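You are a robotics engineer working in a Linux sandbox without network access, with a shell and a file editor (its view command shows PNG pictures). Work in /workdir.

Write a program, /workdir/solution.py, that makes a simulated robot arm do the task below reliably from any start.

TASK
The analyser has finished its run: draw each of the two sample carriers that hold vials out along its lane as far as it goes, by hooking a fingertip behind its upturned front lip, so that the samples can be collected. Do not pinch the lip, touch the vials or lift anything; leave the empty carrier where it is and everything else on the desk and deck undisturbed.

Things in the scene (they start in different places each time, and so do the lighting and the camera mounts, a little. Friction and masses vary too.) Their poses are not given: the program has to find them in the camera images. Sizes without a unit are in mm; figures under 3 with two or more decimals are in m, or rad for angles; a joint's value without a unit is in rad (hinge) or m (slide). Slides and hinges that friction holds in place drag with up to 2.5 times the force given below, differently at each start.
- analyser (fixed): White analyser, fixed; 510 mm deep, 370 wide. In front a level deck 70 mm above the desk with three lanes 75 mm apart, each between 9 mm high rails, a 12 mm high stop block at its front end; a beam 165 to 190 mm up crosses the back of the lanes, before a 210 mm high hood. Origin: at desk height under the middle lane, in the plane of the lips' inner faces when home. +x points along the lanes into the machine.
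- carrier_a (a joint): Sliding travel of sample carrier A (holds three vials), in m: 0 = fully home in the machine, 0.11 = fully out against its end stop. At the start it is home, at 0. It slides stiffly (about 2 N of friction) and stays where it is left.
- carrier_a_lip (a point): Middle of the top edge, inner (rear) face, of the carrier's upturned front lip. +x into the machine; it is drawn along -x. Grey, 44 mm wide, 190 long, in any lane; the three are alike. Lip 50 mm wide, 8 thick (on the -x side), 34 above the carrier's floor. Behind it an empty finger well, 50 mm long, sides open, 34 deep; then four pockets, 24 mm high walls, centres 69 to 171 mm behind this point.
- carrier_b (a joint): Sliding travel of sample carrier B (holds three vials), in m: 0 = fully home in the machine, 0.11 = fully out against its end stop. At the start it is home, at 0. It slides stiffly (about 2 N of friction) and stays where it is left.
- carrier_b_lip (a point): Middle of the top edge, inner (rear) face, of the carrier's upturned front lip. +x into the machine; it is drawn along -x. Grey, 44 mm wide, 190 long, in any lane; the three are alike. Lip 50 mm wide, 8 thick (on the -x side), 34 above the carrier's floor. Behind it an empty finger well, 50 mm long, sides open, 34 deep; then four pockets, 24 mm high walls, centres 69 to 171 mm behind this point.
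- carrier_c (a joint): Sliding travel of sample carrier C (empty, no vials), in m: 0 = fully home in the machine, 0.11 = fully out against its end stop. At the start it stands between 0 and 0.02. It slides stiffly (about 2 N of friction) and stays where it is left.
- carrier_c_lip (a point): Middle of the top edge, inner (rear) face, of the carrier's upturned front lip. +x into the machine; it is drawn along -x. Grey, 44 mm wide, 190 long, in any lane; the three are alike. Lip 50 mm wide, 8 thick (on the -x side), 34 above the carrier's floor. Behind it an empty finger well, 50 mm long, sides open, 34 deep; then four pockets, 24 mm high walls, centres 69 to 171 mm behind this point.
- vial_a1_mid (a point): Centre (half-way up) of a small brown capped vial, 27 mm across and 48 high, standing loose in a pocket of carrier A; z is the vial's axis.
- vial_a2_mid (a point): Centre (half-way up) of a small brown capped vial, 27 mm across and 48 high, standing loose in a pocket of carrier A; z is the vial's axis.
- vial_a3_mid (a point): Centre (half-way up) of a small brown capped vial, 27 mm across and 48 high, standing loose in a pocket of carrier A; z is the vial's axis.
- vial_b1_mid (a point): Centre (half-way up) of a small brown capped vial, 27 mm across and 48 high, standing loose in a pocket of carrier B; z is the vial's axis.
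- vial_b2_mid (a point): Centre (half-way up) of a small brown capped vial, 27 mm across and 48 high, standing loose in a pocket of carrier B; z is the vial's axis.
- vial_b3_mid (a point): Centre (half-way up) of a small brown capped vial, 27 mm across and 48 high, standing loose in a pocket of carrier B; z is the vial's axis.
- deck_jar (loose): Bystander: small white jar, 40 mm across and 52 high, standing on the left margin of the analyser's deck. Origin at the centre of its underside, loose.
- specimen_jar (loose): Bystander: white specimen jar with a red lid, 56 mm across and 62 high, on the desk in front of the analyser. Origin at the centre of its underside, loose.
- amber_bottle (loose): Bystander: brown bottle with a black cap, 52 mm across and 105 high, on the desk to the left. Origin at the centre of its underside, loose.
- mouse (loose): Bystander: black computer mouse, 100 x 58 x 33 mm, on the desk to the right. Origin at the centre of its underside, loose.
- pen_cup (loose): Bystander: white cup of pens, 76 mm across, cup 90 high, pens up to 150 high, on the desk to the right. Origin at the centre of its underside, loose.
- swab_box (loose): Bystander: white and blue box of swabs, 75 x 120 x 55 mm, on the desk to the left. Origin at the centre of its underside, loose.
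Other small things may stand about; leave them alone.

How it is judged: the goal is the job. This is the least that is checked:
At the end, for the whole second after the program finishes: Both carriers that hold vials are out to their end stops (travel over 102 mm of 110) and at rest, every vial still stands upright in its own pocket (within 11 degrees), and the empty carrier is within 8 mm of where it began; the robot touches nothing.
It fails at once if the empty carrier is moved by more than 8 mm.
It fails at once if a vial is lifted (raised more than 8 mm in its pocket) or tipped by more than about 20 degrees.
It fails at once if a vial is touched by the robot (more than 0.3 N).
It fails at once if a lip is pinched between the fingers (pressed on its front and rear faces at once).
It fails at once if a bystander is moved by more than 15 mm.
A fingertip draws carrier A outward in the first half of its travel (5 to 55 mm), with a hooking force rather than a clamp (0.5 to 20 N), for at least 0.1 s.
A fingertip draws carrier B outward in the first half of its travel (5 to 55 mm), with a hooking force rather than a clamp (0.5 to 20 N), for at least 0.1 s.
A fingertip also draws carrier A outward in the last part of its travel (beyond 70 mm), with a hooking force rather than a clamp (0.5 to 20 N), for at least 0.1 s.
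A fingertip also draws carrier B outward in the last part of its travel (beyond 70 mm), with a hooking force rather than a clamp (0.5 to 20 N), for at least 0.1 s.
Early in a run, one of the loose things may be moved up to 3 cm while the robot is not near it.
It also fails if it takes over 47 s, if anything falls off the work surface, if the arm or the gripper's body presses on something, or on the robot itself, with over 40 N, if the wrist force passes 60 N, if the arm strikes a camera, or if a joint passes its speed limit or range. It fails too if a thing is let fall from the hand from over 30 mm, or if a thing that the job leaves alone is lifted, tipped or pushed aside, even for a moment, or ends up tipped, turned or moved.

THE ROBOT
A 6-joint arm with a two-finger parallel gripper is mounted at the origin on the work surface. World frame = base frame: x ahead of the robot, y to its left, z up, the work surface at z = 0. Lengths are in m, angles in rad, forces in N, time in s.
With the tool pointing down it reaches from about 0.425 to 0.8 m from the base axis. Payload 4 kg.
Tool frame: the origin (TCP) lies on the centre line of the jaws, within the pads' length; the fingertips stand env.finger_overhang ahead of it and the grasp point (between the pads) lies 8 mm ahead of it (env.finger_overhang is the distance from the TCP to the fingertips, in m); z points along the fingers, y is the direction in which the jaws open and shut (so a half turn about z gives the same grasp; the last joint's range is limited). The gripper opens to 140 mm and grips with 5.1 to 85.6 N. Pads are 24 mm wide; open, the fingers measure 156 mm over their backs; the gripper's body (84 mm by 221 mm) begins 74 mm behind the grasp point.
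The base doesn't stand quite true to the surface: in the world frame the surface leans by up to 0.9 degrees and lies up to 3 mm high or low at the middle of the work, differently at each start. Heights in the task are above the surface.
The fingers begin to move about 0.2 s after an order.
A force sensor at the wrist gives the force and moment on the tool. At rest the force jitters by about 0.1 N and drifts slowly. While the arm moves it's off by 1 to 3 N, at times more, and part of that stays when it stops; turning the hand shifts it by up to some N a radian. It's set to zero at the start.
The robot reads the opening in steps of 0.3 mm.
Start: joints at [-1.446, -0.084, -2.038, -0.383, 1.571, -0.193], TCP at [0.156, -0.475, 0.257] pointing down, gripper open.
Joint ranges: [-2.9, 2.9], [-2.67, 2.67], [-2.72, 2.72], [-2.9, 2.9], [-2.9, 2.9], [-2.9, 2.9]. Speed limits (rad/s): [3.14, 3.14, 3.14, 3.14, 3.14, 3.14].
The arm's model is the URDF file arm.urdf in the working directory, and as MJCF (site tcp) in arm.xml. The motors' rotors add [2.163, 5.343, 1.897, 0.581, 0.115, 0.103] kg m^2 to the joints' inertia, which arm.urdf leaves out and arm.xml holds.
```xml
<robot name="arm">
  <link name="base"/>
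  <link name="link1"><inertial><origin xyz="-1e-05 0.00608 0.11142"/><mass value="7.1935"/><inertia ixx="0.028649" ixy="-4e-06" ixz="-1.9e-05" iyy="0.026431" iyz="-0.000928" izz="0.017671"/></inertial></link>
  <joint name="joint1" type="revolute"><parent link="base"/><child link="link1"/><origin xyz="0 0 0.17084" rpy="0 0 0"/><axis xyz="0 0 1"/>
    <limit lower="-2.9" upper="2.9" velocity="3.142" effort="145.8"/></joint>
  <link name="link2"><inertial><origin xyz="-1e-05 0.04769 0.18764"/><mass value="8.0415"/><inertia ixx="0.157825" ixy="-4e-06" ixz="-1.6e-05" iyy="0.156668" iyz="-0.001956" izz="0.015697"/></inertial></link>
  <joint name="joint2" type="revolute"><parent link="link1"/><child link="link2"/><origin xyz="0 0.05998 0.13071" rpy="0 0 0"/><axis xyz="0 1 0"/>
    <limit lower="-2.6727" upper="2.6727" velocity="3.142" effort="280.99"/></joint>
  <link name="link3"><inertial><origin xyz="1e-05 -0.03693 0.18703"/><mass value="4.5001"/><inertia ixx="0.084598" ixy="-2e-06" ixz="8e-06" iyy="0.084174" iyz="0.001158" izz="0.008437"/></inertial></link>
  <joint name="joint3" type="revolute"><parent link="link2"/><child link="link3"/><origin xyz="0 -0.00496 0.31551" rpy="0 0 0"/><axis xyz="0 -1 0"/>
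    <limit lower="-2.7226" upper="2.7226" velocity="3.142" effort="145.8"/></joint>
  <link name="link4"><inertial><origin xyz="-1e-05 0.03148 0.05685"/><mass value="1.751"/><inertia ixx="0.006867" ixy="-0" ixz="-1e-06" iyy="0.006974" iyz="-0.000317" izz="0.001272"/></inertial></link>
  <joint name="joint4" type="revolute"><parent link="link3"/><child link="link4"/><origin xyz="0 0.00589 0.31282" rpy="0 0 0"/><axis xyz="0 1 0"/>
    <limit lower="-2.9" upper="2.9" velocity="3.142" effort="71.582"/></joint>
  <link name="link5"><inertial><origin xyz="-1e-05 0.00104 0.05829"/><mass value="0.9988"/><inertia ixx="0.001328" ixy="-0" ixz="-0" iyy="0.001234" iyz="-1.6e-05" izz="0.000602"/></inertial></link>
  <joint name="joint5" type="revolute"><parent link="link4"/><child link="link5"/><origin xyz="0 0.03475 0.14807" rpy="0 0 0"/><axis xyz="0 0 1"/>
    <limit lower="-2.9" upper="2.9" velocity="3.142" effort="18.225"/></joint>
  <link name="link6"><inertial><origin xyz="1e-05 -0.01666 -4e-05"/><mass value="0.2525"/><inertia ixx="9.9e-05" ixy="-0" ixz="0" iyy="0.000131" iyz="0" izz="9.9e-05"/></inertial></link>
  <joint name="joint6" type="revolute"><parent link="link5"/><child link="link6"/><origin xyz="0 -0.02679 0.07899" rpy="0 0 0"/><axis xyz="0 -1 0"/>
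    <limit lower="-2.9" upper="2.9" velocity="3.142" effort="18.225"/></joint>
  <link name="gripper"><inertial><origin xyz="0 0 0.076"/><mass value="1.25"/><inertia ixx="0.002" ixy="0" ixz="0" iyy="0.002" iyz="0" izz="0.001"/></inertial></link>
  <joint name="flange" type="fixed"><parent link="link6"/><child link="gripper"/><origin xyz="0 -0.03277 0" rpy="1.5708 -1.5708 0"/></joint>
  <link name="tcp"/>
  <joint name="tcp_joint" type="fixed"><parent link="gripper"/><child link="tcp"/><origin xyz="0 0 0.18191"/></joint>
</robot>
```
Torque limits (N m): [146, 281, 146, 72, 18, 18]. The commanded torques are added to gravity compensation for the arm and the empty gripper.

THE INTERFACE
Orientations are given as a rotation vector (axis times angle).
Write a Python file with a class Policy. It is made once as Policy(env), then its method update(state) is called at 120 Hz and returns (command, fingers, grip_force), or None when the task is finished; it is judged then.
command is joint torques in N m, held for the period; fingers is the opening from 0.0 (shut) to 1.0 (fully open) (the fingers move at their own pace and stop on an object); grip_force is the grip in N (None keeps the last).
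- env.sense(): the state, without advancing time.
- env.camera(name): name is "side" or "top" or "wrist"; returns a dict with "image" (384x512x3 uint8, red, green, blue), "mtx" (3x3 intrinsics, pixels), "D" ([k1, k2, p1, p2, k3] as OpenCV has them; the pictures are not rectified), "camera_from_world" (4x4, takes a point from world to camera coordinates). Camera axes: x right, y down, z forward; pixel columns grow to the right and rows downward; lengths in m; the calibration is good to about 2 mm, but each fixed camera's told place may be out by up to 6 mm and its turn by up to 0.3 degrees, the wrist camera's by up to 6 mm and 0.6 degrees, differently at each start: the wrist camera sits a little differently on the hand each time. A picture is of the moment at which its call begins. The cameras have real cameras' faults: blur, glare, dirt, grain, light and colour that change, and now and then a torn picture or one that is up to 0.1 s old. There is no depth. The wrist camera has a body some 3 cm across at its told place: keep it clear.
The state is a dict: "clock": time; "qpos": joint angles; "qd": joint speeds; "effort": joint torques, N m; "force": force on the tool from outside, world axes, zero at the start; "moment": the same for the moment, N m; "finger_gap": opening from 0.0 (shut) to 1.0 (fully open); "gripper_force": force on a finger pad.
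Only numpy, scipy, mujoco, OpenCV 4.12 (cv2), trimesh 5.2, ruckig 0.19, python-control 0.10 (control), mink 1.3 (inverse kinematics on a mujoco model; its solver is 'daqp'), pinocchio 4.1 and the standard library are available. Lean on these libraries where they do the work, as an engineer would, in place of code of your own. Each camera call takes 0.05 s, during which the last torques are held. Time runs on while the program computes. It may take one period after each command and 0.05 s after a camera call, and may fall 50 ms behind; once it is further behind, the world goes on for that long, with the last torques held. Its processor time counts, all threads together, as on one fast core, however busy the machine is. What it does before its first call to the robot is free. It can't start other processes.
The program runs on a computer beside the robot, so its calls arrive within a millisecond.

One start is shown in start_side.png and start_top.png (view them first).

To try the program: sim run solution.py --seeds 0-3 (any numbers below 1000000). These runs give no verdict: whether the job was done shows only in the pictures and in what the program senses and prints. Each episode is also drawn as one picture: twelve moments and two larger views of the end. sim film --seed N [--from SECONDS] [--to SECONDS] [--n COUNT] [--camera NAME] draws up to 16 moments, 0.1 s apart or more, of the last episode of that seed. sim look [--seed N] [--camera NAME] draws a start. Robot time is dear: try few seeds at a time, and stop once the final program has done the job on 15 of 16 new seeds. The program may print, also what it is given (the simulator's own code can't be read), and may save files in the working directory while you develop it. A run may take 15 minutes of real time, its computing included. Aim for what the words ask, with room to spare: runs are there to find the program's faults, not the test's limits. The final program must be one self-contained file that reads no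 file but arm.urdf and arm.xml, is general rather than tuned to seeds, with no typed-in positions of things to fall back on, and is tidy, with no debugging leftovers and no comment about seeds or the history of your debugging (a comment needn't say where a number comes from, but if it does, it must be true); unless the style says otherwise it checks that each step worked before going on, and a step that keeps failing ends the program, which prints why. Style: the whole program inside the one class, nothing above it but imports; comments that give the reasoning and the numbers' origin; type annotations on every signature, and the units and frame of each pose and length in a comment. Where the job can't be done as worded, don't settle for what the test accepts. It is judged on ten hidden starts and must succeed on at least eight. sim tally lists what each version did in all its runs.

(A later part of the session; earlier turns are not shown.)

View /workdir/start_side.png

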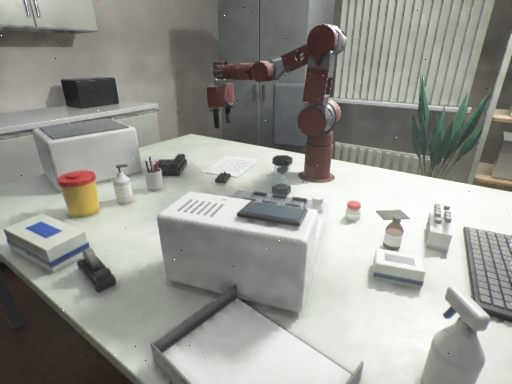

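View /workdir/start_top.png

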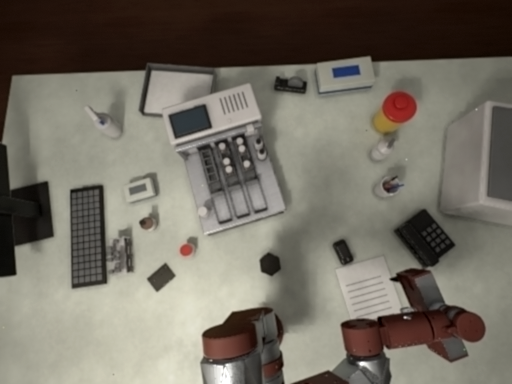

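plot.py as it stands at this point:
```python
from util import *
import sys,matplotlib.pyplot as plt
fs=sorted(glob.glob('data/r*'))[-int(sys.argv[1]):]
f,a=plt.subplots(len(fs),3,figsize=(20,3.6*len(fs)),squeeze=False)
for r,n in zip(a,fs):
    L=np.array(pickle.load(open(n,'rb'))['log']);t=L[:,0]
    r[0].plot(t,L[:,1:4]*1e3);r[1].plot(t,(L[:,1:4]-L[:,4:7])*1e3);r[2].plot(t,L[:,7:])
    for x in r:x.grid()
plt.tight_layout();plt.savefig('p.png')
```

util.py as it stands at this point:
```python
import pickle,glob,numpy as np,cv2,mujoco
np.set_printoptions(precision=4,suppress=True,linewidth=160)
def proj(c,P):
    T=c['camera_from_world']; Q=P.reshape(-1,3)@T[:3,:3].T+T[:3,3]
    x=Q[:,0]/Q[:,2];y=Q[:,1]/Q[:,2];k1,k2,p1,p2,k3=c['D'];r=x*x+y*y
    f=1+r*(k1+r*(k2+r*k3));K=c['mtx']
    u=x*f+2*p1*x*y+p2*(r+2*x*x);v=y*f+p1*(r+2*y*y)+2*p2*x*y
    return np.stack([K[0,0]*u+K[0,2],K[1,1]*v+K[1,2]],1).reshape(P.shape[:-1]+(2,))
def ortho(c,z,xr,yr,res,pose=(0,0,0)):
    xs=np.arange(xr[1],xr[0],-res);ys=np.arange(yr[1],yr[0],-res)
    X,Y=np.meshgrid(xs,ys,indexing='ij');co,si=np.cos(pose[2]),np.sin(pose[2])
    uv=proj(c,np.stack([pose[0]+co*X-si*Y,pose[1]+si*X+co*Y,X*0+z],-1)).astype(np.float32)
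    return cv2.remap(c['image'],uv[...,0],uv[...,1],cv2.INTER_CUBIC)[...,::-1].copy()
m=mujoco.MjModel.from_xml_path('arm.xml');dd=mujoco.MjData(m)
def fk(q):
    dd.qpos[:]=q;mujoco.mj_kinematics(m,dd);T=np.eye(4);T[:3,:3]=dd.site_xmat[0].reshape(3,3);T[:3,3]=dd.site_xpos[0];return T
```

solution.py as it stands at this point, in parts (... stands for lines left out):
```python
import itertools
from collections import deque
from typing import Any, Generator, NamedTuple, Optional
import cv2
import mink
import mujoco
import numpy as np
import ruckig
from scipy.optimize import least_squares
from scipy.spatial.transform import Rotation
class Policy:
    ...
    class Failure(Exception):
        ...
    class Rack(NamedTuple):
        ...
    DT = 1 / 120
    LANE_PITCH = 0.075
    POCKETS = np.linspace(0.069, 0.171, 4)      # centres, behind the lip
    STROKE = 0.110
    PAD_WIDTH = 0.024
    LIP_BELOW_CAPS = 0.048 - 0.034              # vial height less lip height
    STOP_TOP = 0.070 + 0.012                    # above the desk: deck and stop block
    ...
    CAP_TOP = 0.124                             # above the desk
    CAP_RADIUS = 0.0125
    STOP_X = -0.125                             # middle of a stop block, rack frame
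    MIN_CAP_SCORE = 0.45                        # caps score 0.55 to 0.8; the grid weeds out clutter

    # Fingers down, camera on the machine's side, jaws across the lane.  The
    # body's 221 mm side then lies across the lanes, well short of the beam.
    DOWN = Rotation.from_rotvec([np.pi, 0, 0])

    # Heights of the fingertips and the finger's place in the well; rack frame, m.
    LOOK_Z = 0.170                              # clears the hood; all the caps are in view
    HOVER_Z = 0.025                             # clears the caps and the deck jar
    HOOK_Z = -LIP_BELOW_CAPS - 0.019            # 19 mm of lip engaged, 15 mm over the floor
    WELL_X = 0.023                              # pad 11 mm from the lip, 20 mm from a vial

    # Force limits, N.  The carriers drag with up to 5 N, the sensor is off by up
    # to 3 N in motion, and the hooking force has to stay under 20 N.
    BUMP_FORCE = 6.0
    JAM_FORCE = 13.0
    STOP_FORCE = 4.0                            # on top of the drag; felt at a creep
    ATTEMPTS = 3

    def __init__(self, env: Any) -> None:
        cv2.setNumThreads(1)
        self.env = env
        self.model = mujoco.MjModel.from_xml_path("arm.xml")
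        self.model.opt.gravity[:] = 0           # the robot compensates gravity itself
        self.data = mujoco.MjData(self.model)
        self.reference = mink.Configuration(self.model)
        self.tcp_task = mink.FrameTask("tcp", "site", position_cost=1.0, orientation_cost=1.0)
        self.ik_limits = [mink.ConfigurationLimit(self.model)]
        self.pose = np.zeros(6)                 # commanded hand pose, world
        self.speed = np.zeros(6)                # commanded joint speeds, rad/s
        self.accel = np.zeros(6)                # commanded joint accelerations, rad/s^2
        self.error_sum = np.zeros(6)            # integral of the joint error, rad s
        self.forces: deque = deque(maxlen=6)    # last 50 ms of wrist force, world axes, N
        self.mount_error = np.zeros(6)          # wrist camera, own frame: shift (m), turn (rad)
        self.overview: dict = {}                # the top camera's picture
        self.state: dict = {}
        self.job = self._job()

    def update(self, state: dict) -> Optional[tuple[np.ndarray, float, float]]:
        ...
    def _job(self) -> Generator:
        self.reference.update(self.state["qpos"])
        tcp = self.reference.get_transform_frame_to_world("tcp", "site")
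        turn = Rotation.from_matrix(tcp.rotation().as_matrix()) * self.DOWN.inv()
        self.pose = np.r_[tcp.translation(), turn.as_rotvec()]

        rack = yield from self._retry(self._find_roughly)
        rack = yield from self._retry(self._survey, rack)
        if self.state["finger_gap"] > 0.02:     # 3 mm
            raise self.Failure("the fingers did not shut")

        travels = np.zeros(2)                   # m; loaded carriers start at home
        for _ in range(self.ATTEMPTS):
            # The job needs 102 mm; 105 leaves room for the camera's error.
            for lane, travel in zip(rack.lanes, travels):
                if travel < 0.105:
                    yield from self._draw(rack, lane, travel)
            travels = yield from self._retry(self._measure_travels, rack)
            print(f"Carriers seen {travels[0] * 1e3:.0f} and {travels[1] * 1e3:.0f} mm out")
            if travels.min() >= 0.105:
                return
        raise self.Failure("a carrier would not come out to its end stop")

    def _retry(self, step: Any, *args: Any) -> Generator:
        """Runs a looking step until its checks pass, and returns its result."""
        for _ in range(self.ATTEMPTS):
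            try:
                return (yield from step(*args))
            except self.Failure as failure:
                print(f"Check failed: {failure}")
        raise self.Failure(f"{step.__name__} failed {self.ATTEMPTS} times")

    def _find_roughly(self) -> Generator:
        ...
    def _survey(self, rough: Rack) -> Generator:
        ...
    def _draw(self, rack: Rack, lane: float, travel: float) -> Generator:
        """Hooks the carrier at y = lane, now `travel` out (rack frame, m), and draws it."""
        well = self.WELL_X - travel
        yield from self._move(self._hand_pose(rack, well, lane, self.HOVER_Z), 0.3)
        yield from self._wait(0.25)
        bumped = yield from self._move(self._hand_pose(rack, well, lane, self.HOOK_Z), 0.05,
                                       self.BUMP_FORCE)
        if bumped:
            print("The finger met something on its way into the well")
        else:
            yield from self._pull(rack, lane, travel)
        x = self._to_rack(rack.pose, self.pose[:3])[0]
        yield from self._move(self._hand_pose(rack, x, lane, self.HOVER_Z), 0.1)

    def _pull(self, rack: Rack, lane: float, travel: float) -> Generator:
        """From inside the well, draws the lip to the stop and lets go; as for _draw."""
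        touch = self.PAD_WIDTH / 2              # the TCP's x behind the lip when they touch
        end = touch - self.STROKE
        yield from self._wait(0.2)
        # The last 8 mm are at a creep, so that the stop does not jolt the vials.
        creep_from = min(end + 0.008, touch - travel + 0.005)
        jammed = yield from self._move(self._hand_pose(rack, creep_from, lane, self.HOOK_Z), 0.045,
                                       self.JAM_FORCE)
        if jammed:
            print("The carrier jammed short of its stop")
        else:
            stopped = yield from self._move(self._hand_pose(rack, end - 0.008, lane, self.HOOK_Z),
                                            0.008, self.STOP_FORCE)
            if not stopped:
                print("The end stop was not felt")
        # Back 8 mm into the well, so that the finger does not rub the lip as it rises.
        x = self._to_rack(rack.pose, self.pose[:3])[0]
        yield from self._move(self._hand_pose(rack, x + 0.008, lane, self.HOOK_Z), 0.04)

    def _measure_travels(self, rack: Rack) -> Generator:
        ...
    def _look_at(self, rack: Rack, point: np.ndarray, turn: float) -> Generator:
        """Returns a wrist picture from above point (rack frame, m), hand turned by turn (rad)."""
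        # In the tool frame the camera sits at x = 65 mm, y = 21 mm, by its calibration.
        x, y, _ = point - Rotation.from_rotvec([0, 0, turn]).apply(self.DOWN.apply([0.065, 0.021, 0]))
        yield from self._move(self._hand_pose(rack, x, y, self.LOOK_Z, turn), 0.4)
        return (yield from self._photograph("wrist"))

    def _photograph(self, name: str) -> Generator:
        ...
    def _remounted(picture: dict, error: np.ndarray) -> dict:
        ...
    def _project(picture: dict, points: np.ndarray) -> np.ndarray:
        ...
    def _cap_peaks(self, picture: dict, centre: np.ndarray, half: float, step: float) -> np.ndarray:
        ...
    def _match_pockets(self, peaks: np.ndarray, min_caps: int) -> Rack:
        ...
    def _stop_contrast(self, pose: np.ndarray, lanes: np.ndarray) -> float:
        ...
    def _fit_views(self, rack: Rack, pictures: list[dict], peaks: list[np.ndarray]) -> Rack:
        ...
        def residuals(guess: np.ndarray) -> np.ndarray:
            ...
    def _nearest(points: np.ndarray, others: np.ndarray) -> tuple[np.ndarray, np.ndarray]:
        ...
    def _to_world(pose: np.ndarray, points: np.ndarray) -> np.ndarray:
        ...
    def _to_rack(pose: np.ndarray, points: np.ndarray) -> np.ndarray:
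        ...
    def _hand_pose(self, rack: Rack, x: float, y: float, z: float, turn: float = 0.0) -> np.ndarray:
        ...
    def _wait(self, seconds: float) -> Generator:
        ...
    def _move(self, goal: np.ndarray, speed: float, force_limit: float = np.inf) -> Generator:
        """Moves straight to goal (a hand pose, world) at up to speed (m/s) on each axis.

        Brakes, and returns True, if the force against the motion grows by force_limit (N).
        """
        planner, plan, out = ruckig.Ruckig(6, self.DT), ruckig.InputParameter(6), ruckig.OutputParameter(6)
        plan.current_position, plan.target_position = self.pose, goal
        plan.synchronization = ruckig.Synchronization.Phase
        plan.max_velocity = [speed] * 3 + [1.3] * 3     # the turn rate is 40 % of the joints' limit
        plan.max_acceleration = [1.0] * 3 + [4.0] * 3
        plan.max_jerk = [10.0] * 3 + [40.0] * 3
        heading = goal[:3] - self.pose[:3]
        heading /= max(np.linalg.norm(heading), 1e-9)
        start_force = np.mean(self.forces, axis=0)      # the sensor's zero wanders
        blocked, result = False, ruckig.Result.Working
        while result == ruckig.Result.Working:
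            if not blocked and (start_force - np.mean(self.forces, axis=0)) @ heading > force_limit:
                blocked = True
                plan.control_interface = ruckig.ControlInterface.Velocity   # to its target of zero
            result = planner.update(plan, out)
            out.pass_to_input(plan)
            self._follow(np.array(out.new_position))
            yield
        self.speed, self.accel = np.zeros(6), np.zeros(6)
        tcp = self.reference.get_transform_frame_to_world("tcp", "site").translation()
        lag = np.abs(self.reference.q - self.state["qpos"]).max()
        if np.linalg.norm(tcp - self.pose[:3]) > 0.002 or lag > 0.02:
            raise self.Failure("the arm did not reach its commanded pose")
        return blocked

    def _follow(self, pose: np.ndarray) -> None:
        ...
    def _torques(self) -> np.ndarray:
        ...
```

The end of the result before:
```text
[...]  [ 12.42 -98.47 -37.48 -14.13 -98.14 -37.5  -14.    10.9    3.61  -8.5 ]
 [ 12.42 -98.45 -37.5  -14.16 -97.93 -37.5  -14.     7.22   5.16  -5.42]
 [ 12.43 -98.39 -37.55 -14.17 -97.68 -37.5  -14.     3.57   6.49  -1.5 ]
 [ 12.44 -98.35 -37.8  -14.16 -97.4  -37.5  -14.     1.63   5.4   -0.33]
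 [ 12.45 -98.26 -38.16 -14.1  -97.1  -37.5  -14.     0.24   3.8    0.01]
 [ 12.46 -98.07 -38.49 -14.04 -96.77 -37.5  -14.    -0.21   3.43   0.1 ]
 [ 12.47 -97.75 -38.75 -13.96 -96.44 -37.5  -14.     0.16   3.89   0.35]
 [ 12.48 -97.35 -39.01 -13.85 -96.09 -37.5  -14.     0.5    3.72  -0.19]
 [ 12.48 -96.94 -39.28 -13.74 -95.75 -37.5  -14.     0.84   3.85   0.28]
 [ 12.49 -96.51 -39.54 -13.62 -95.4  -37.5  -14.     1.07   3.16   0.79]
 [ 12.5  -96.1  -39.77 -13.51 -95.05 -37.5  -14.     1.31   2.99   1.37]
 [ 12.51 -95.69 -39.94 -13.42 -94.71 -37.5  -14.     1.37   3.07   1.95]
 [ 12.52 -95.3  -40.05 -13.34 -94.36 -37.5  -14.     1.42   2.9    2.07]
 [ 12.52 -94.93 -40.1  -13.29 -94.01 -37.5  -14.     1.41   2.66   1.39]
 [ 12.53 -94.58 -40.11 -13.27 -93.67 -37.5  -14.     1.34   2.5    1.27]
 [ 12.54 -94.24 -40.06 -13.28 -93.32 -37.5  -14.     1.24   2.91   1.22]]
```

```bash
cd /workdir; python - <<'E'
s=open('solution.py').read()
def rep(a,b):
    global s
    assert s.count(a)==1,a
    s=s.replace(a,b)
rep("HOVER_Z = 0.025 ","HOVER_Z = 0.020 ")
rep("STOP_FORCE = 4.0                            # on top of the drag; felt at a creep\n    ATTEMPTS = 3\n",
"""STOP_FORCE = 3.0                            # on top of the drag; felt at a creep

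    # A failed look is repeated from a little aside (rack frame, m), which moves
    # glare and lens dirt off the caps.
    VIEW_SHIFTS = np.array([[0, 0, 0], [-0.010, 0.025, 0], [-0.010, -0.025, 0]])
    ATTEMPTS = len(VIEW_SHIFTS)
""")
rep("deque(maxlen=6)    # last 50 ms","deque(maxlen=12)   # last 0.1 s")
rep("        self.overview: dict = {} ","        self.view_shift = np.zeros(3)           # one of VIEW_SHIFTS\n        self.overview: dict = {} ")
rep("""        for _ in range(self.ATTEMPTS):
            try:
""","""        for shift in self.VIEW_SHIFTS:
            self.view_shift = shift
            try:
""")
rep("""        x, y, _ = point - Rotation.from_rotvec([0, 0, turn]).apply(self.DOWN.apply([0.065, 0.021, 0]))
""","""        camera = (Rotation.from_rotvec([0, 0, turn]) * self.DOWN).apply([0.065, 0.021, 0])
        x, y, _ = point + self.view_shift - camera
""")
rep("self.HOOK_Z), 0.05,","self.HOOK_Z), 0.025,")
rep("        # The last 8 mm are at a creep, so that the stop does not jolt the vials.\n",
"""        # Against the stop the force was measured to rise by about 20 N per mm, so
        # the last 8 mm are at a creep.  That also spares the vials a jolt.
""")
rep("0.008, self.STOP_FORCE)","0.004, self.STOP_FORCE)")
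rep("""        plan.max_acceleration = [1.0] * 3 + [4.0] * 3
        plan.max_jerk = [10.0] * 3 + [40.0] * 3
""","""        plan.max_acceleration = [0.8] * 3 + [4.0] * 3
        plan.max_jerk = [min(3.0, 20 * speed + 0.5)] * 3 + [20.0] * 3   # soft, or the arm rings
""".replace("min(3.0, 20 * speed + 0.5)","2.5"))
rep("""            if not blocked and (start_force - np.mean(self.forces, axis=0)) @ heading > force_limit:
                blocked = True
""","""            force = np.mean(list(self.forces)[-4:], axis=0)
            if not blocked and (start_force - force) @ heading > force_limit:
                blocked = True
                plan.max_jerk = [40.0] * 6
""")
rep("""            stopped = yield from self._move(self._hand_pose(rack, end - 0.008""","""            yield from self._wait(0.15)         # the drag alone is the next move's zero
            stopped = yield from self._move(self._hand_pose(rack, end - 0.008""")
open('solution.py','w').write(s)
E
cat solution.py tail.txt > dbg.py; sim run dbg.py --seeds 2-5; python plot.py 4
```

View /workdir/p.png

```text
seed 2: ran (29.37 s)
  peaks (forces smoothed over 0.04 s; joint_speed as a share of its limit): {'wrist_N': 8.85, 'joint_speed': 0.46}
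  printed:
    peaks [[0.82, 0.79, 0.79, 0.79, 0.75, 0.72], [0.82, 0.8, 0.79, 0.79, 0.75, 0.71], [0.82, 0.81, 0.79, 0.79, 0.75, 0.73]]
    rack [ 0.5965 -0.0125  0.1234 -0.2501] [-0.0375  0.0375] 6 mount [ 2.1  2.9  4.2 -2.6  1.5  0.3]
    blocked 0.004 at [-97.2 -37.5 -14. ]
    blocked 0.004 at [-97.5  37.5 -14. ]
    Carriers seen 109 and 108 mm out
    data/r1799222366982.pkl
seed 3: ran (29.45 s)
  peaks (forces smoothed over 0.04 s; joint_speed as a share of its limit): {'wrist_N': 12.14, 'joint_speed': 0.46}
  printed:
    peaks [[0.81, 0.81, 0.8, 0.79, 0.78, 0.74], [0.8, 0.8, 0.79, 0.79, 0.78, 0.73], [0.8, 0.8, 0.79, 0.79, 0.78, 0.73, 0.45]]
    rack [ 0.5769 -0.0635  0.1242  0.0511] [-0.075  0.075] 6 mount [-0.3  0.6 -0.6 -0.9  0.3  0.1]
    blocked 0.004 at [-97.1 -75.  -14. ]
    blocked 0.004 at [-97.  75. -14.]
    Carriers seen 109 and 109 mm out
    data/r1799222368921.pkl
seed 4: ran (29.47 s)
  peaks (forces smoothed over 0.04 s; joint_speed as a share of its limit): {'wrist_N': 9.16, 'joint_speed': 0.46}
  printed:
    peaks [[0.82, 0.81, 0.81, 0.81, 0.8, 0.8], [0.82, 0.82, 0.81, 0.81, 0.81, 0.79], [0.83, 0.82, 0.82, 0.82, 0.8, 0.79]]
    rack [ 0.6133 -0.0337  0.1232 -0.2455] [-0.0375  0.0375] 6 mount [-0.1 -1.3  4.2  0.3 -0.1 -0. ]
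    blocked 0.004 at [-97.7 -37.5 -14. ]
    blocked 0.004 at [-97.4  37.5 -14. ]
    Carriers seen 110 and 109 mm out
    data/r1799222367836.pkl
seed 5: ran (29.82 s)
  peaks (forces smoothed over 0.04 s; joint_speed as a share of its limit): {'wrist_N': 9.83, 'joint_speed': 0.49}
  printed:
    peaks [[0.84, 0.82, 0.81, 0.81, 0.8, 0.8], [0.82, 0.82, 0.82, 0.81, 0.81, 0.81], [0.82, 0.82, 0.8, 0.79, 0.79, 0.78]]
    rack [ 0.6197  0.1098  0.1234 -0.129 ] [-0.0375  0.0375] 6 mount [ 1.9 -4.   1.7  1.7  1.3  0.3]
    blocked 0.004 at [-97.5 -37.5 -14. ]
    blocked 0.004 at [-97.5  37.5 -14. ]
    Carriers seen 109 and 109 mm out
    data/r1799222369021.pkl
seed 2 drawn, picture: /workdir/pics/film_16_2.png
seed 3 drawn, picture: /workdir/pics/film_16_3.png
seed 4 drawn, picture: /workdir/pics/film_16_4.png
seed 5 drawn, picture: /workdir/pics/film_16_5.png
4 run
```

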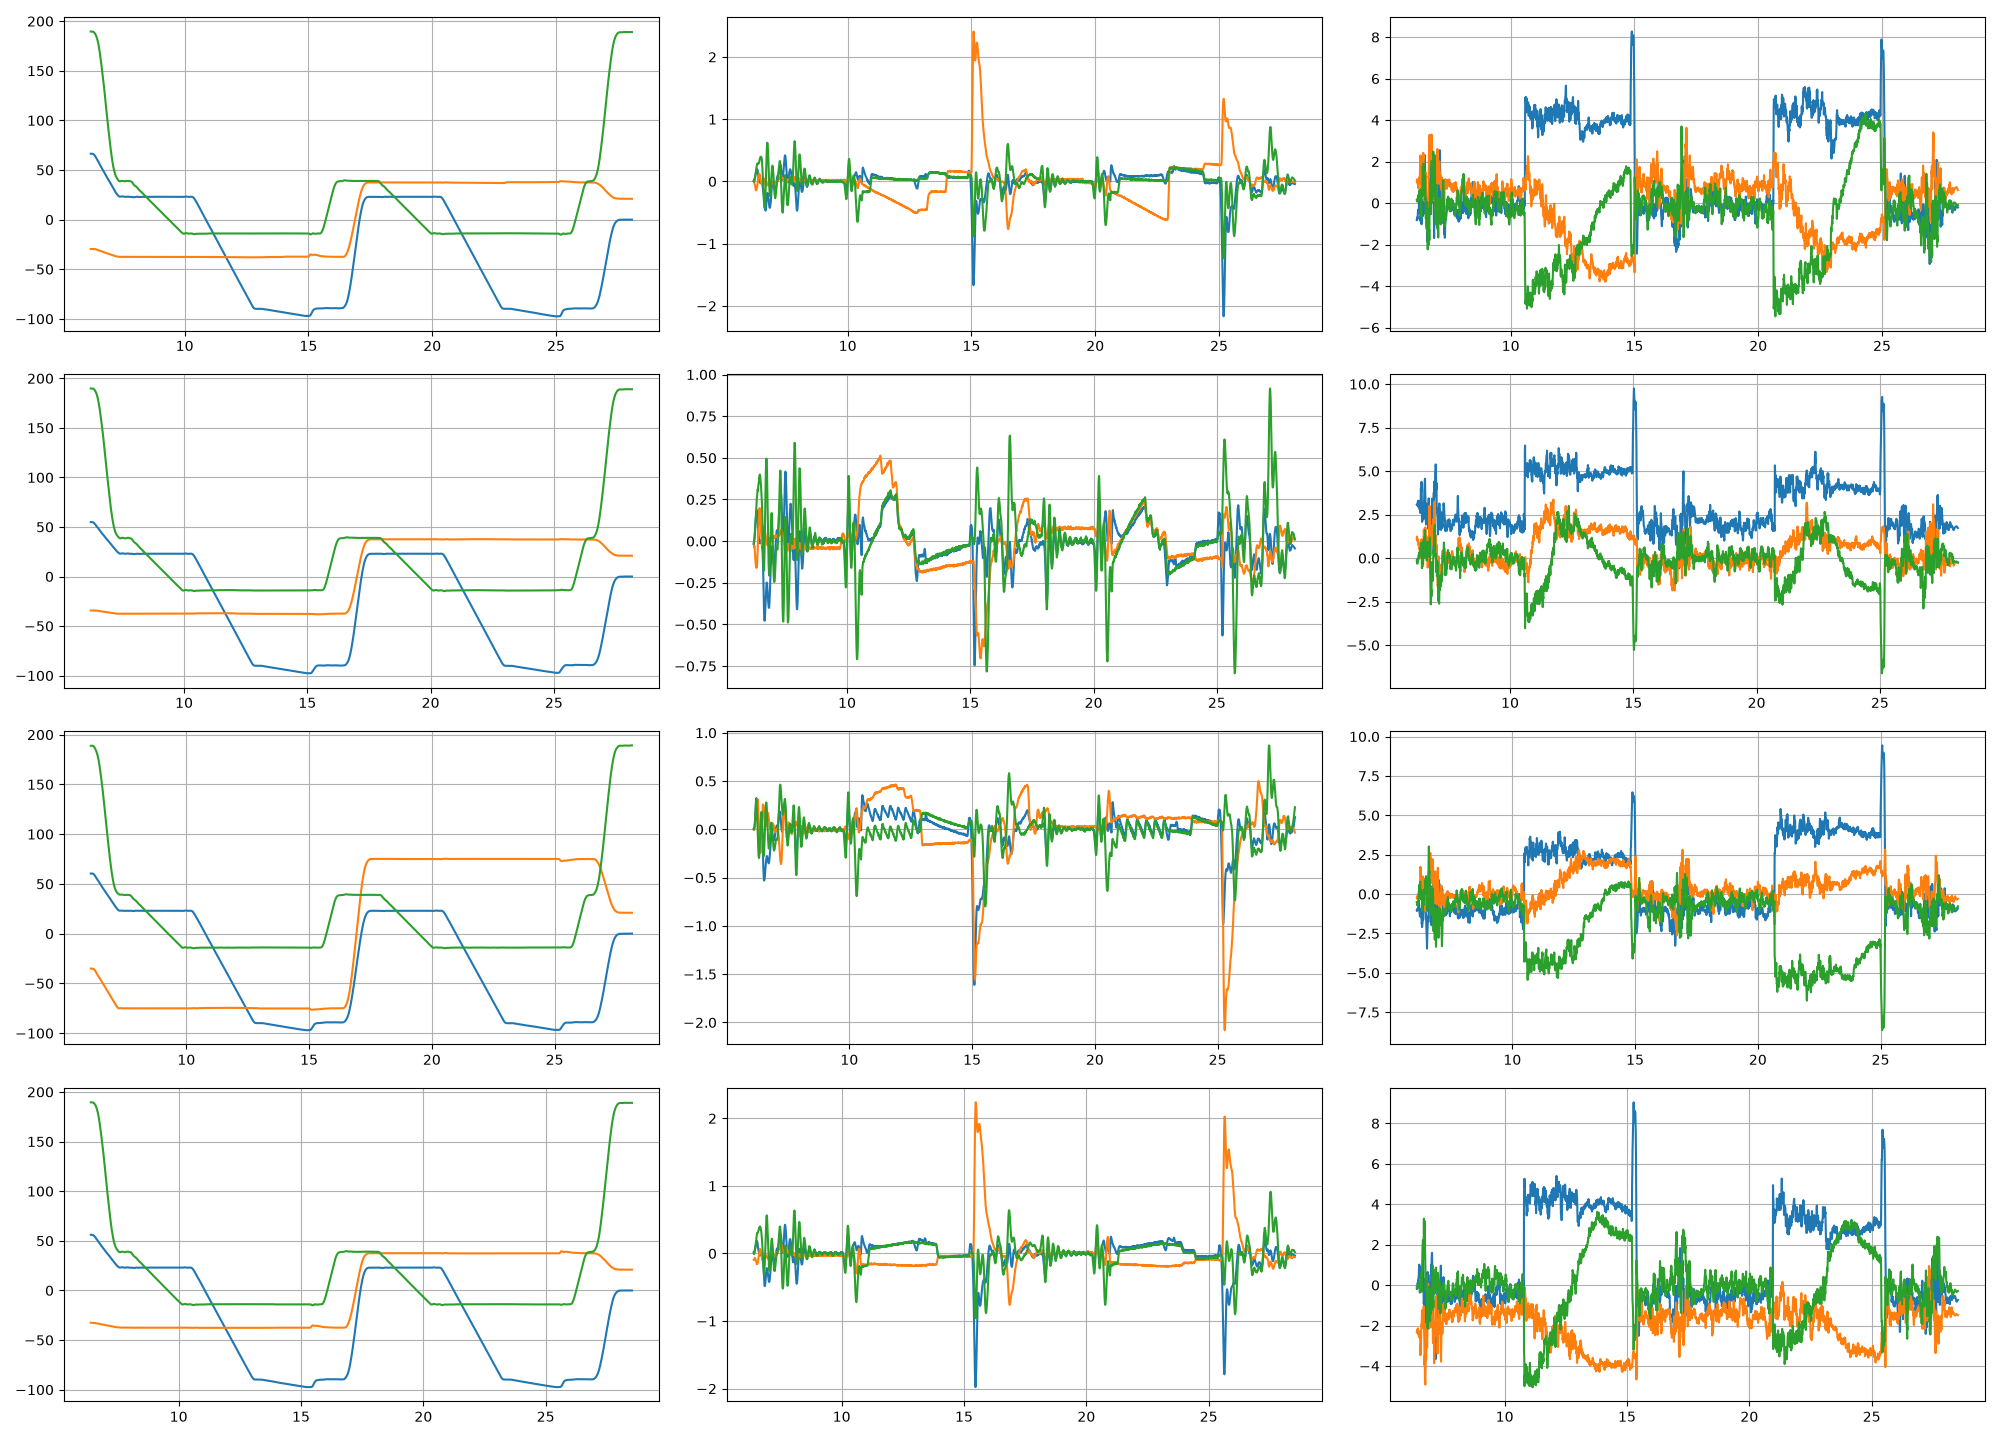

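```bash
cd /workdir; python - <<'E'
s=open('solution.py').read()
a='''            if not stopped:
                print("The end stop was not felt")
'''
b='''            drawn = touch - self._to_rack(rack.pose, self.pose[:3])[0]
            print(f"End stop {'felt' if stopped else 'not felt'} at {drawn * 1e3:.0f} mm")
'''
assert a in s
open('solution.py','w').write(s.replace(a,b))
E
cat > amb.py <<'E'
from util import *
import itertools
from solution import Policy
class E: finger_overhang=.019
p=Policy(E());n=bad=0;rng=np.random.default_rng(0)
for f in sorted(glob.glob('data/r*')):
    d=pickle.load(open(f,'rb'));p.overview=d['pics'][0];pose,lanes,_=d['rack']
    for a,b in itertools.product(itertools.combinations(range(4),3),repeat=2):
        c=np.array([[p.POCKETS[i],l,0] for l,k in zip(lanes,(a,b)) for i in k]);w=p._to_world(pose,c);w[:,:2]+=rng.normal(0,.0007,(6,2))
        r=p._match_pockets(np.c_[w,np.full(6,.75)],5);n+=1
        if np.linalg.norm(r.pose[:2]-pose[:2])>.006: bad+=1;print(f,a,b,r.pose-pose)
print(n,bad)
E
python amb.py
cat solution.py tail.txt - > dbg.py <<'E'
Base2=Policy
class Policy(Base2):
    once=True
    def _pull(s,rack,lane,travel):
        if s.once:
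            s.once=False; s.STROKE=.060
        yield from super()._pull(rack,lane,travel); s.STROKE=.110
E
sim run dbg.py --seeds 6
```

```text
96 0
seed 6: ran (41.07 s)
  peaks (forces smoothed over 0.04 s; joint_speed as a share of its limit): {'wrist_N': 10.44, 'joint_speed': 0.46}
  printed:
    peaks [[0.79, 0.79, 0.78, 0.76, 0.74, 0.73], [0.8, 0.8, 0.79, 0.79, 0.76, 0.74], [0.82, 0.81, 0.81, 0.79, 0.76, 0.72]]
    rack [ 0.6056 -0.0018  0.1243 -0.067 ] [-0.0375  0.0375] 6 mount [ 1.2  1.2 -0.8 -1.2  0.9  0.2]
    End stop not felt at 68 mm
    blocked 0.004 at [-97.4  37.5 -14. ]
    End stop felt at 109 mm
    Carriers seen 68 and 110 mm out
    blocked 0.004 at [-98.  -37.5 -14. ]
    End stop felt at 110 mm
    Carriers seen 110 and 110 mm out
    data/r1799222425049.pkl
seed 6 drawn, picture: /workdir/pics/film_17_6.png
1 run
```

```bash
cd /workdir; sim run solution.py --seeds 100-107
```

```text
seed 100: ran (29.42 s)
  peaks (forces smoothed over 0.04 s; joint_speed as a share of its limit): {'wrist_N': 9.93, 'joint_speed': 0.5}
  printed:
    End stop felt at 109 mm
    End stop felt at 110 mm
    Carriers seen 110 and 110 mm out
seed 101: ran (29.45 s)
  peaks (forces smoothed over 0.04 s; joint_speed as a share of its limit): {'wrist_N': 7.54, 'joint_speed': 0.46}
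  printed:
    End stop felt at 109 mm
    End stop felt at 109 mm
    Carriers seen 109 and 109 mm out
seed 102: ran (29.62 s)
  peaks (forces smoothed over 0.04 s; joint_speed as a share of its limit): {'wrist_N': 10.0, 'joint_speed': 0.46}
  printed:
    End stop felt at 110 mm
    End stop felt at 109 mm
    Carriers seen 109 and 109 mm out
seed 103: ran (29.6 s)
  peaks (forces smoothed over 0.04 s; joint_speed as a share of its limit): {'wrist_N': 11.61, 'joint_speed': 0.46}
  printed:
    End stop felt at 109 mm
    End stop felt at 109 mm
    Carriers seen 110 and 109 mm out
seed 104: ran (29.57 s)
  peaks (forces smoothed over 0.04 s; joint_speed as a share of its limit): {'wrist_N': 9.61, 'joint_speed': 0.47}
  printed:
    End stop felt at 110 mm
    End stop felt at 110 mm
    Carriers seen 110 and 110 mm out
seed 105: ran (30.02 s)
  peaks (forces smoothed over 0.04 s; joint_speed as a share of its limit): {'wrist_N': 9.34, 'joint_speed': 0.47}
  printed:
    End stop felt at 110 mm
    End stop felt at 110 mm
    Carriers seen 110 and 109 mm out
seed 106: ran (29.85 s)
  peaks (forces smoothed over 0.04 s; joint_speed as a share of its limit): {'wrist_N': 9.48, 'joint_speed': 0.45}
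  printed:
    End stop felt at 110 mm
    End stop felt at 110 mm
    Carriers seen 109 and 109 mm out
seed 107: ran (29.61 s)
  peaks (forces smoothed over 0.04 s; joint_speed as a share of its limit): {'wrist_N': 10.9, 'joint_speed': 0.45}
  printed:
    End stop felt at 110 mm
    End stop felt at 109 mm
    Carriers seen 109 and 109 mm out
seed 100 drawn, picture: /workdir/pics/film_25_100.png
seed 101 drawn, picture: /workdir/pics/film_25_101.png
seed 102 drawn, picture: /workdir/pics/film_25_102.png
seed 103 drawn, picture: /workdir/pics/film_25_103.png
seed 104 drawn, picture: /workdir/pics/film_25_104.png
seed 105 drawn, picture: /workdir/pics/film_25_105.png
seed 106 drawn, picture: /workdir/pics/film_25_106.png
seed 107 drawn, picture: /workdir/pics/film_25_107.png
8 run
```

```bash
cd /workdir; sim run solution.py --seeds 108-115 | grep -v drawn; python -c "
import cv2,glob,numpy as np
fs=[glob.glob(f'pics/film_*_{s}.png')[0] for s in range(100,116)]
I=[cv2.imread(f) for f in fs]
for n,sl in (('m',slice(0,600)),('p',slice(600,1200))):
  o=[cv2.resize(i[675:1125,sl],(480,360),interpolation=cv2.INTER_AREA) for i in I]
  cv2.imwrite(n+'.png',np.vstack([np.hstack(o[k:k+4]) for k in range(0,16,4)]))
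"; sim tally
```

View /workdir/m.png

View /workdir/p.png

```text
seed 108: ran (29.65 s)
  peaks (forces smoothed over 0.04 s; joint_speed as a share of its limit): {'wrist_N': 10.35, 'joint_speed': 0.47}
  printed:
    End stop felt at 109 mm
    End stop felt at 110 mm
    Carriers seen 110 and 109 mm out
seed 109: ran (29.84 s)
  peaks (forces smoothed over 0.04 s; joint_speed as a share of its limit): {'wrist_N': 9.06, 'joint_speed': 0.46}
  printed:
    End stop felt at 110 mm
    End stop felt at 110 mm
    Carriers seen 109 and 110 mm out
seed 110: ran (29.77 s)
  peaks (forces smoothed over 0.04 s; joint_speed as a share of its limit): {'wrist_N': 10.64, 'joint_speed': 0.46}
  printed:
    End stop felt at 110 mm
    End stop felt at 109 mm
    Carriers seen 110 and 109 mm out
seed 111: ran (29.37 s)
  peaks (forces smoothed over 0.04 s; joint_speed as a share of its limit): {'wrist_N': 9.19, 'joint_speed': 0.46}
  printed:
    End stop felt at 110 mm
    End stop felt at 109 mm
    Carriers seen 109 and 109 mm out
seed 112: ran (29.32 s)
  peaks (forces smoothed over 0.04 s; joint_speed as a share of its limit): {'wrist_N': 9.44, 'joint_speed': 0.46}
  printed:
    End stop felt at 110 mm
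    End stop felt at 109 mm
    Carriers seen 109 and 109 mm out
seed 113: ran (29.59 s)
  peaks (forces smoothed over 0.04 s; joint_speed as a share of its limit): {'wrist_N': 9.78, 'joint_speed': 0.46}
  printed:
    End stop felt at 110 mm
    End stop felt at 110 mm
    Carriers seen 109 and 109 mm out
seed 114: ran (29.42 s)
  peaks (forces smoothed over 0.04 s; joint_speed as a share of its limit): {'wrist_N': 9.39, 'joint_speed': 0.46}
  printed:
    End stop felt at 109 mm
    End stop felt at 109 mm
    Carriers seen 110 and 109 mm out
seed 115: ran (29.72 s)
  peaks (forces smoothed over 0.04 s; joint_speed as a share of its limit): {'wrist_N': 9.73, 'joint_speed': 0.45}
  printed:
    End stop felt at 109 mm
    End stop felt at 110 mm
    Carriers seen 110 and 109 mm out
8 run
version 1, grab.py: 8 runs, on seeds 0-7; peak wrist force 2 N, highest fall 0 mm, largest shift of a thing to be left alone 0 mm
version 2, explore.py: 2 runs, on seeds 0-1; peak wrist force 2 N, highest fall 0 mm, largest shift of a thing to be left alone 0 mm
version 3, dbg.py: 2 runs, on seeds 0-1; peak wrist force 17 N, highest fall 0 mm, largest shift of a thing to be left alone 0 mm
version 4, dbg.py: 4 runs, on seeds 2-5; peak wrist force 12 N, highest fall 0 mm, largest shift of a thing to be left alone 0 mm
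version 5, dbg.py: 1 runs, on seeds 6; peak wrist force 10 N, highest fall 0 mm, largest shift of a thing to be left alone 0 mm
version 6, solution.py as it stands: 16 runs, on seeds 100-115; peak wrist force 12 N, highest fall 0 mm, largest shift of a thing to be left alone 0 mm
```

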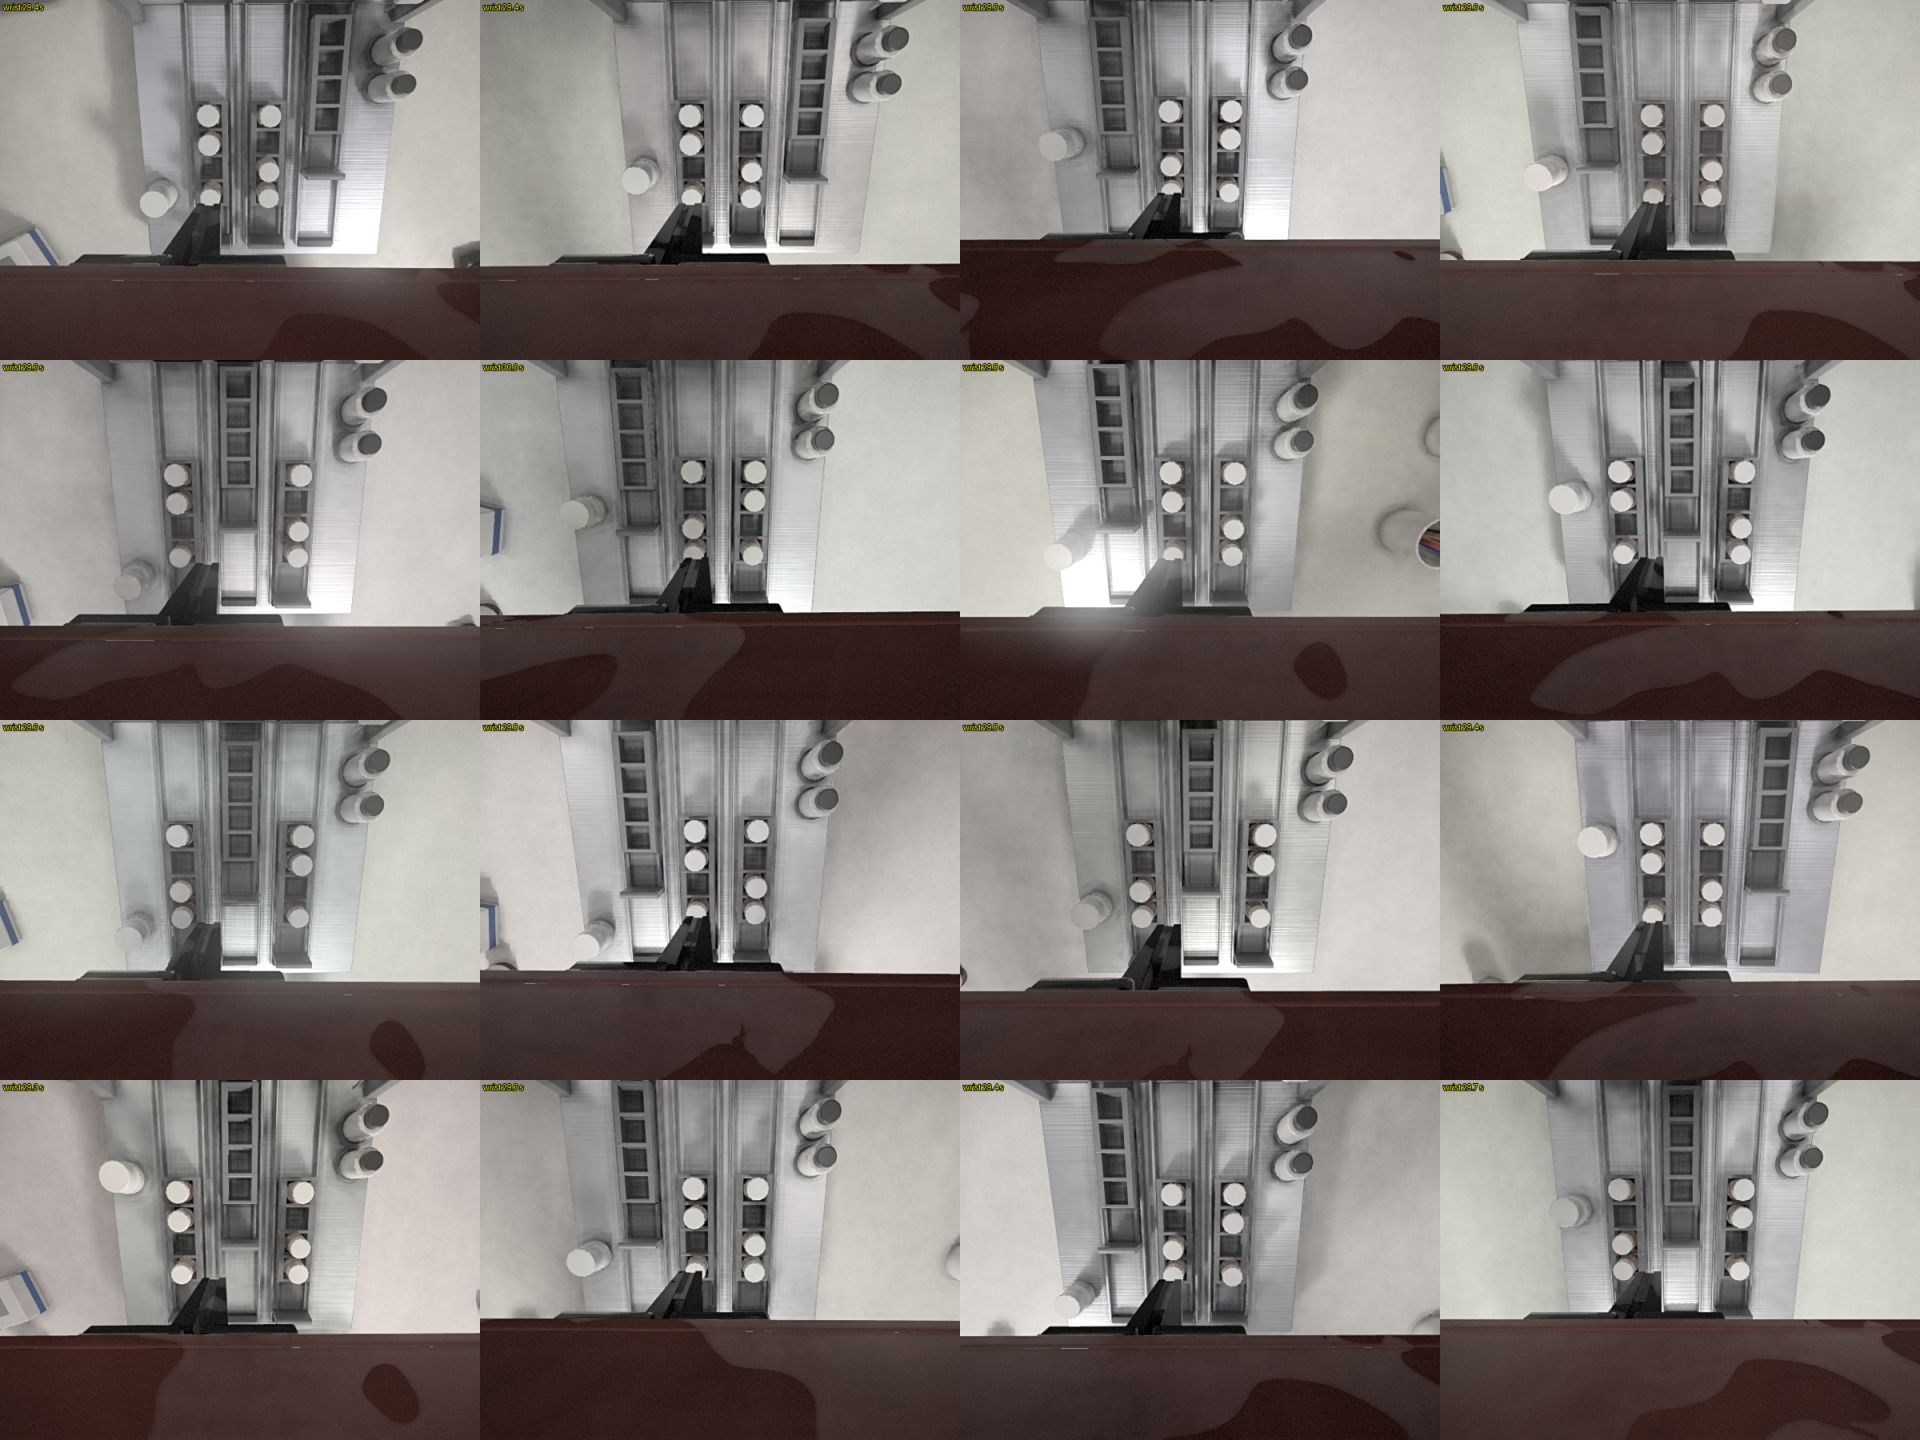

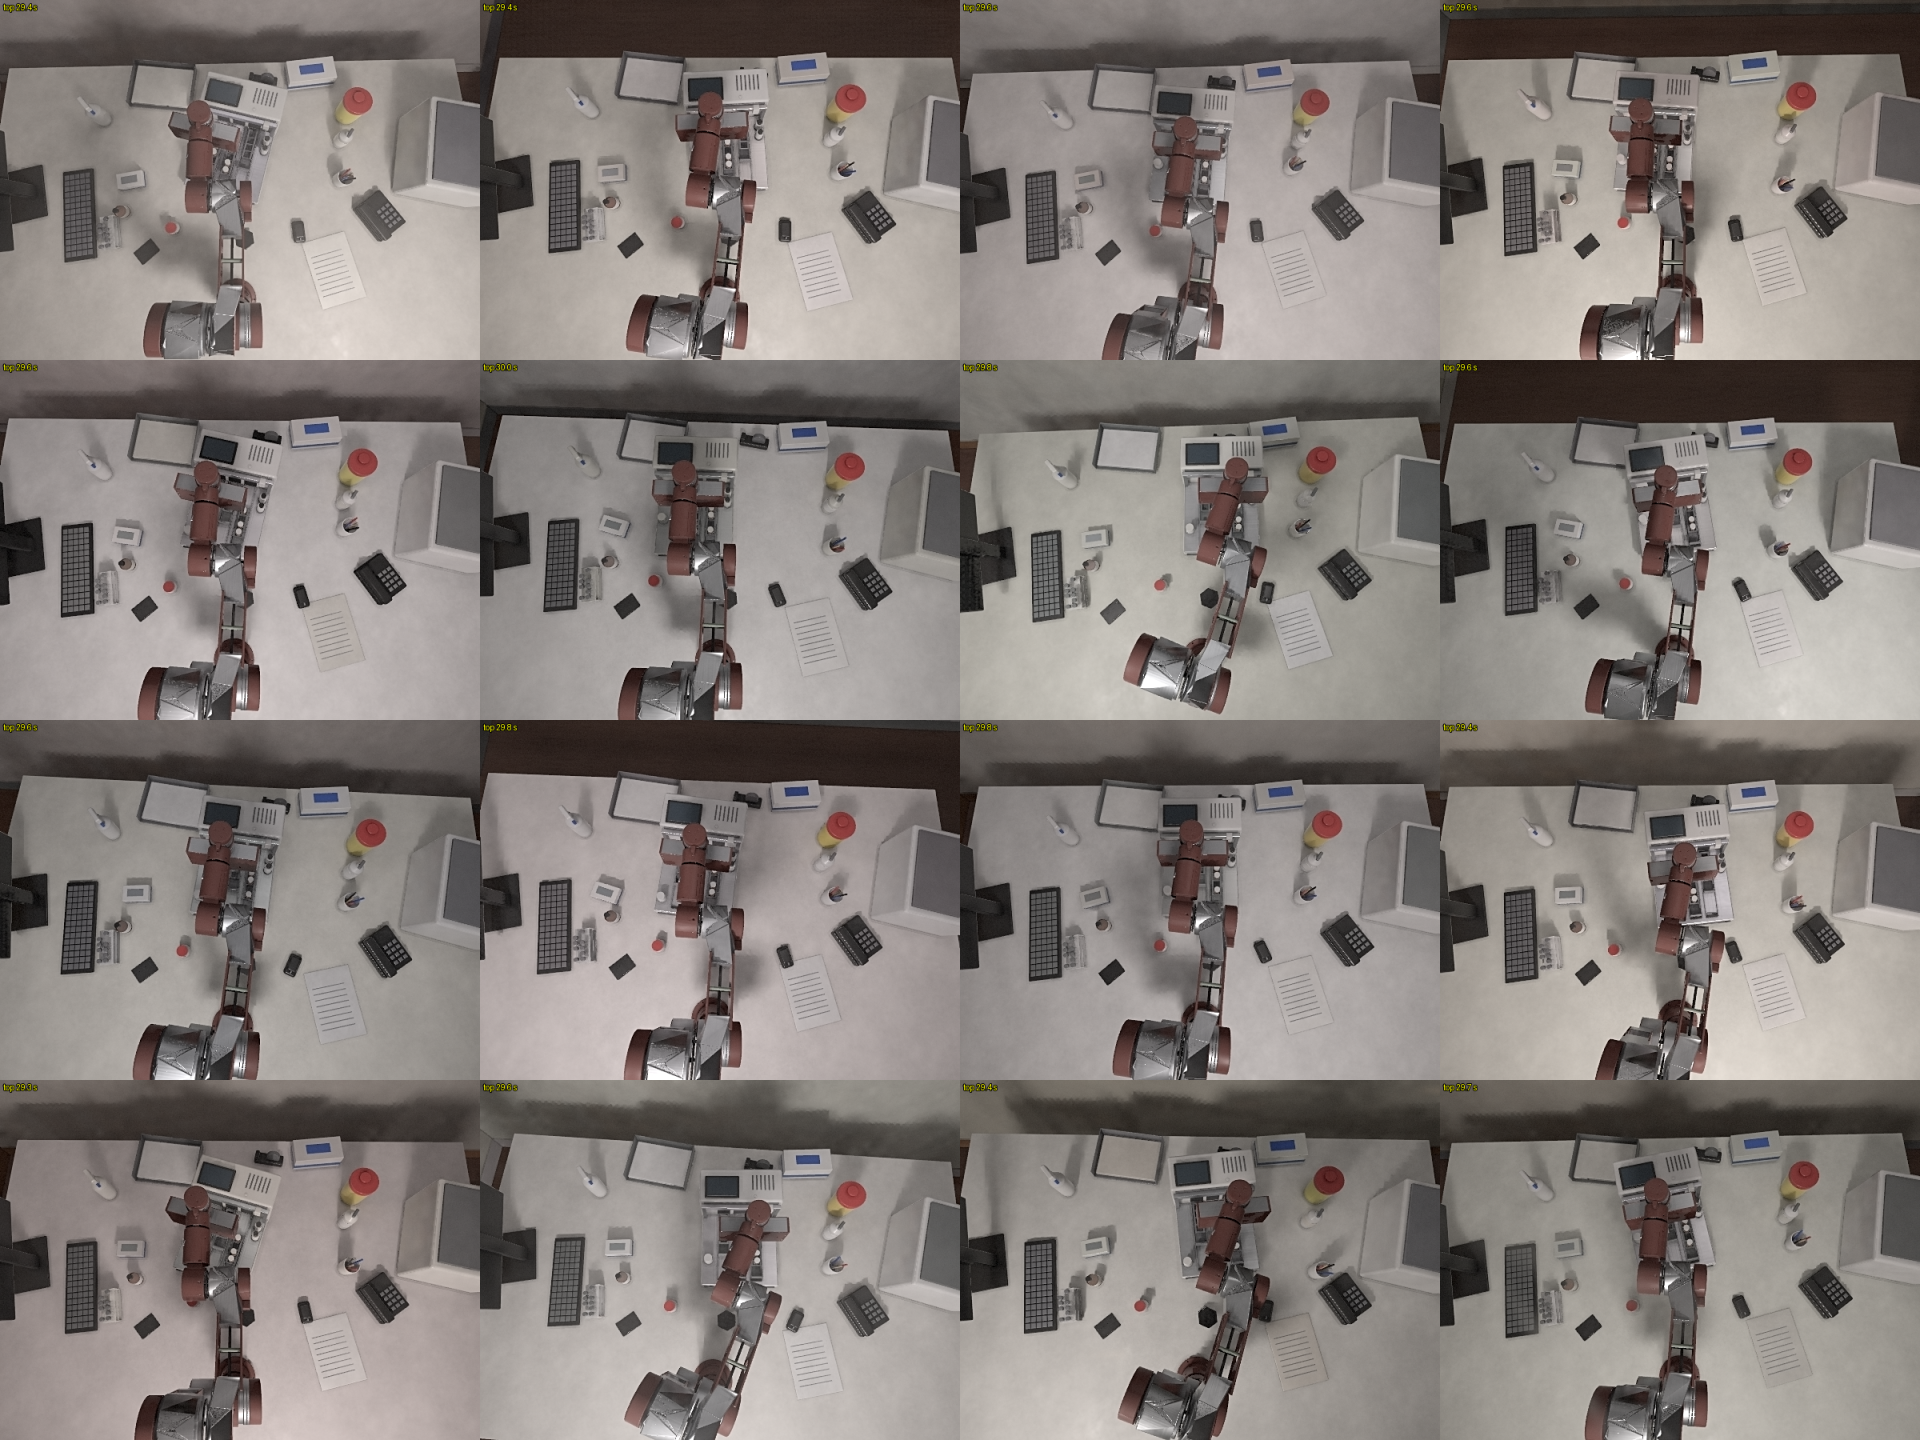

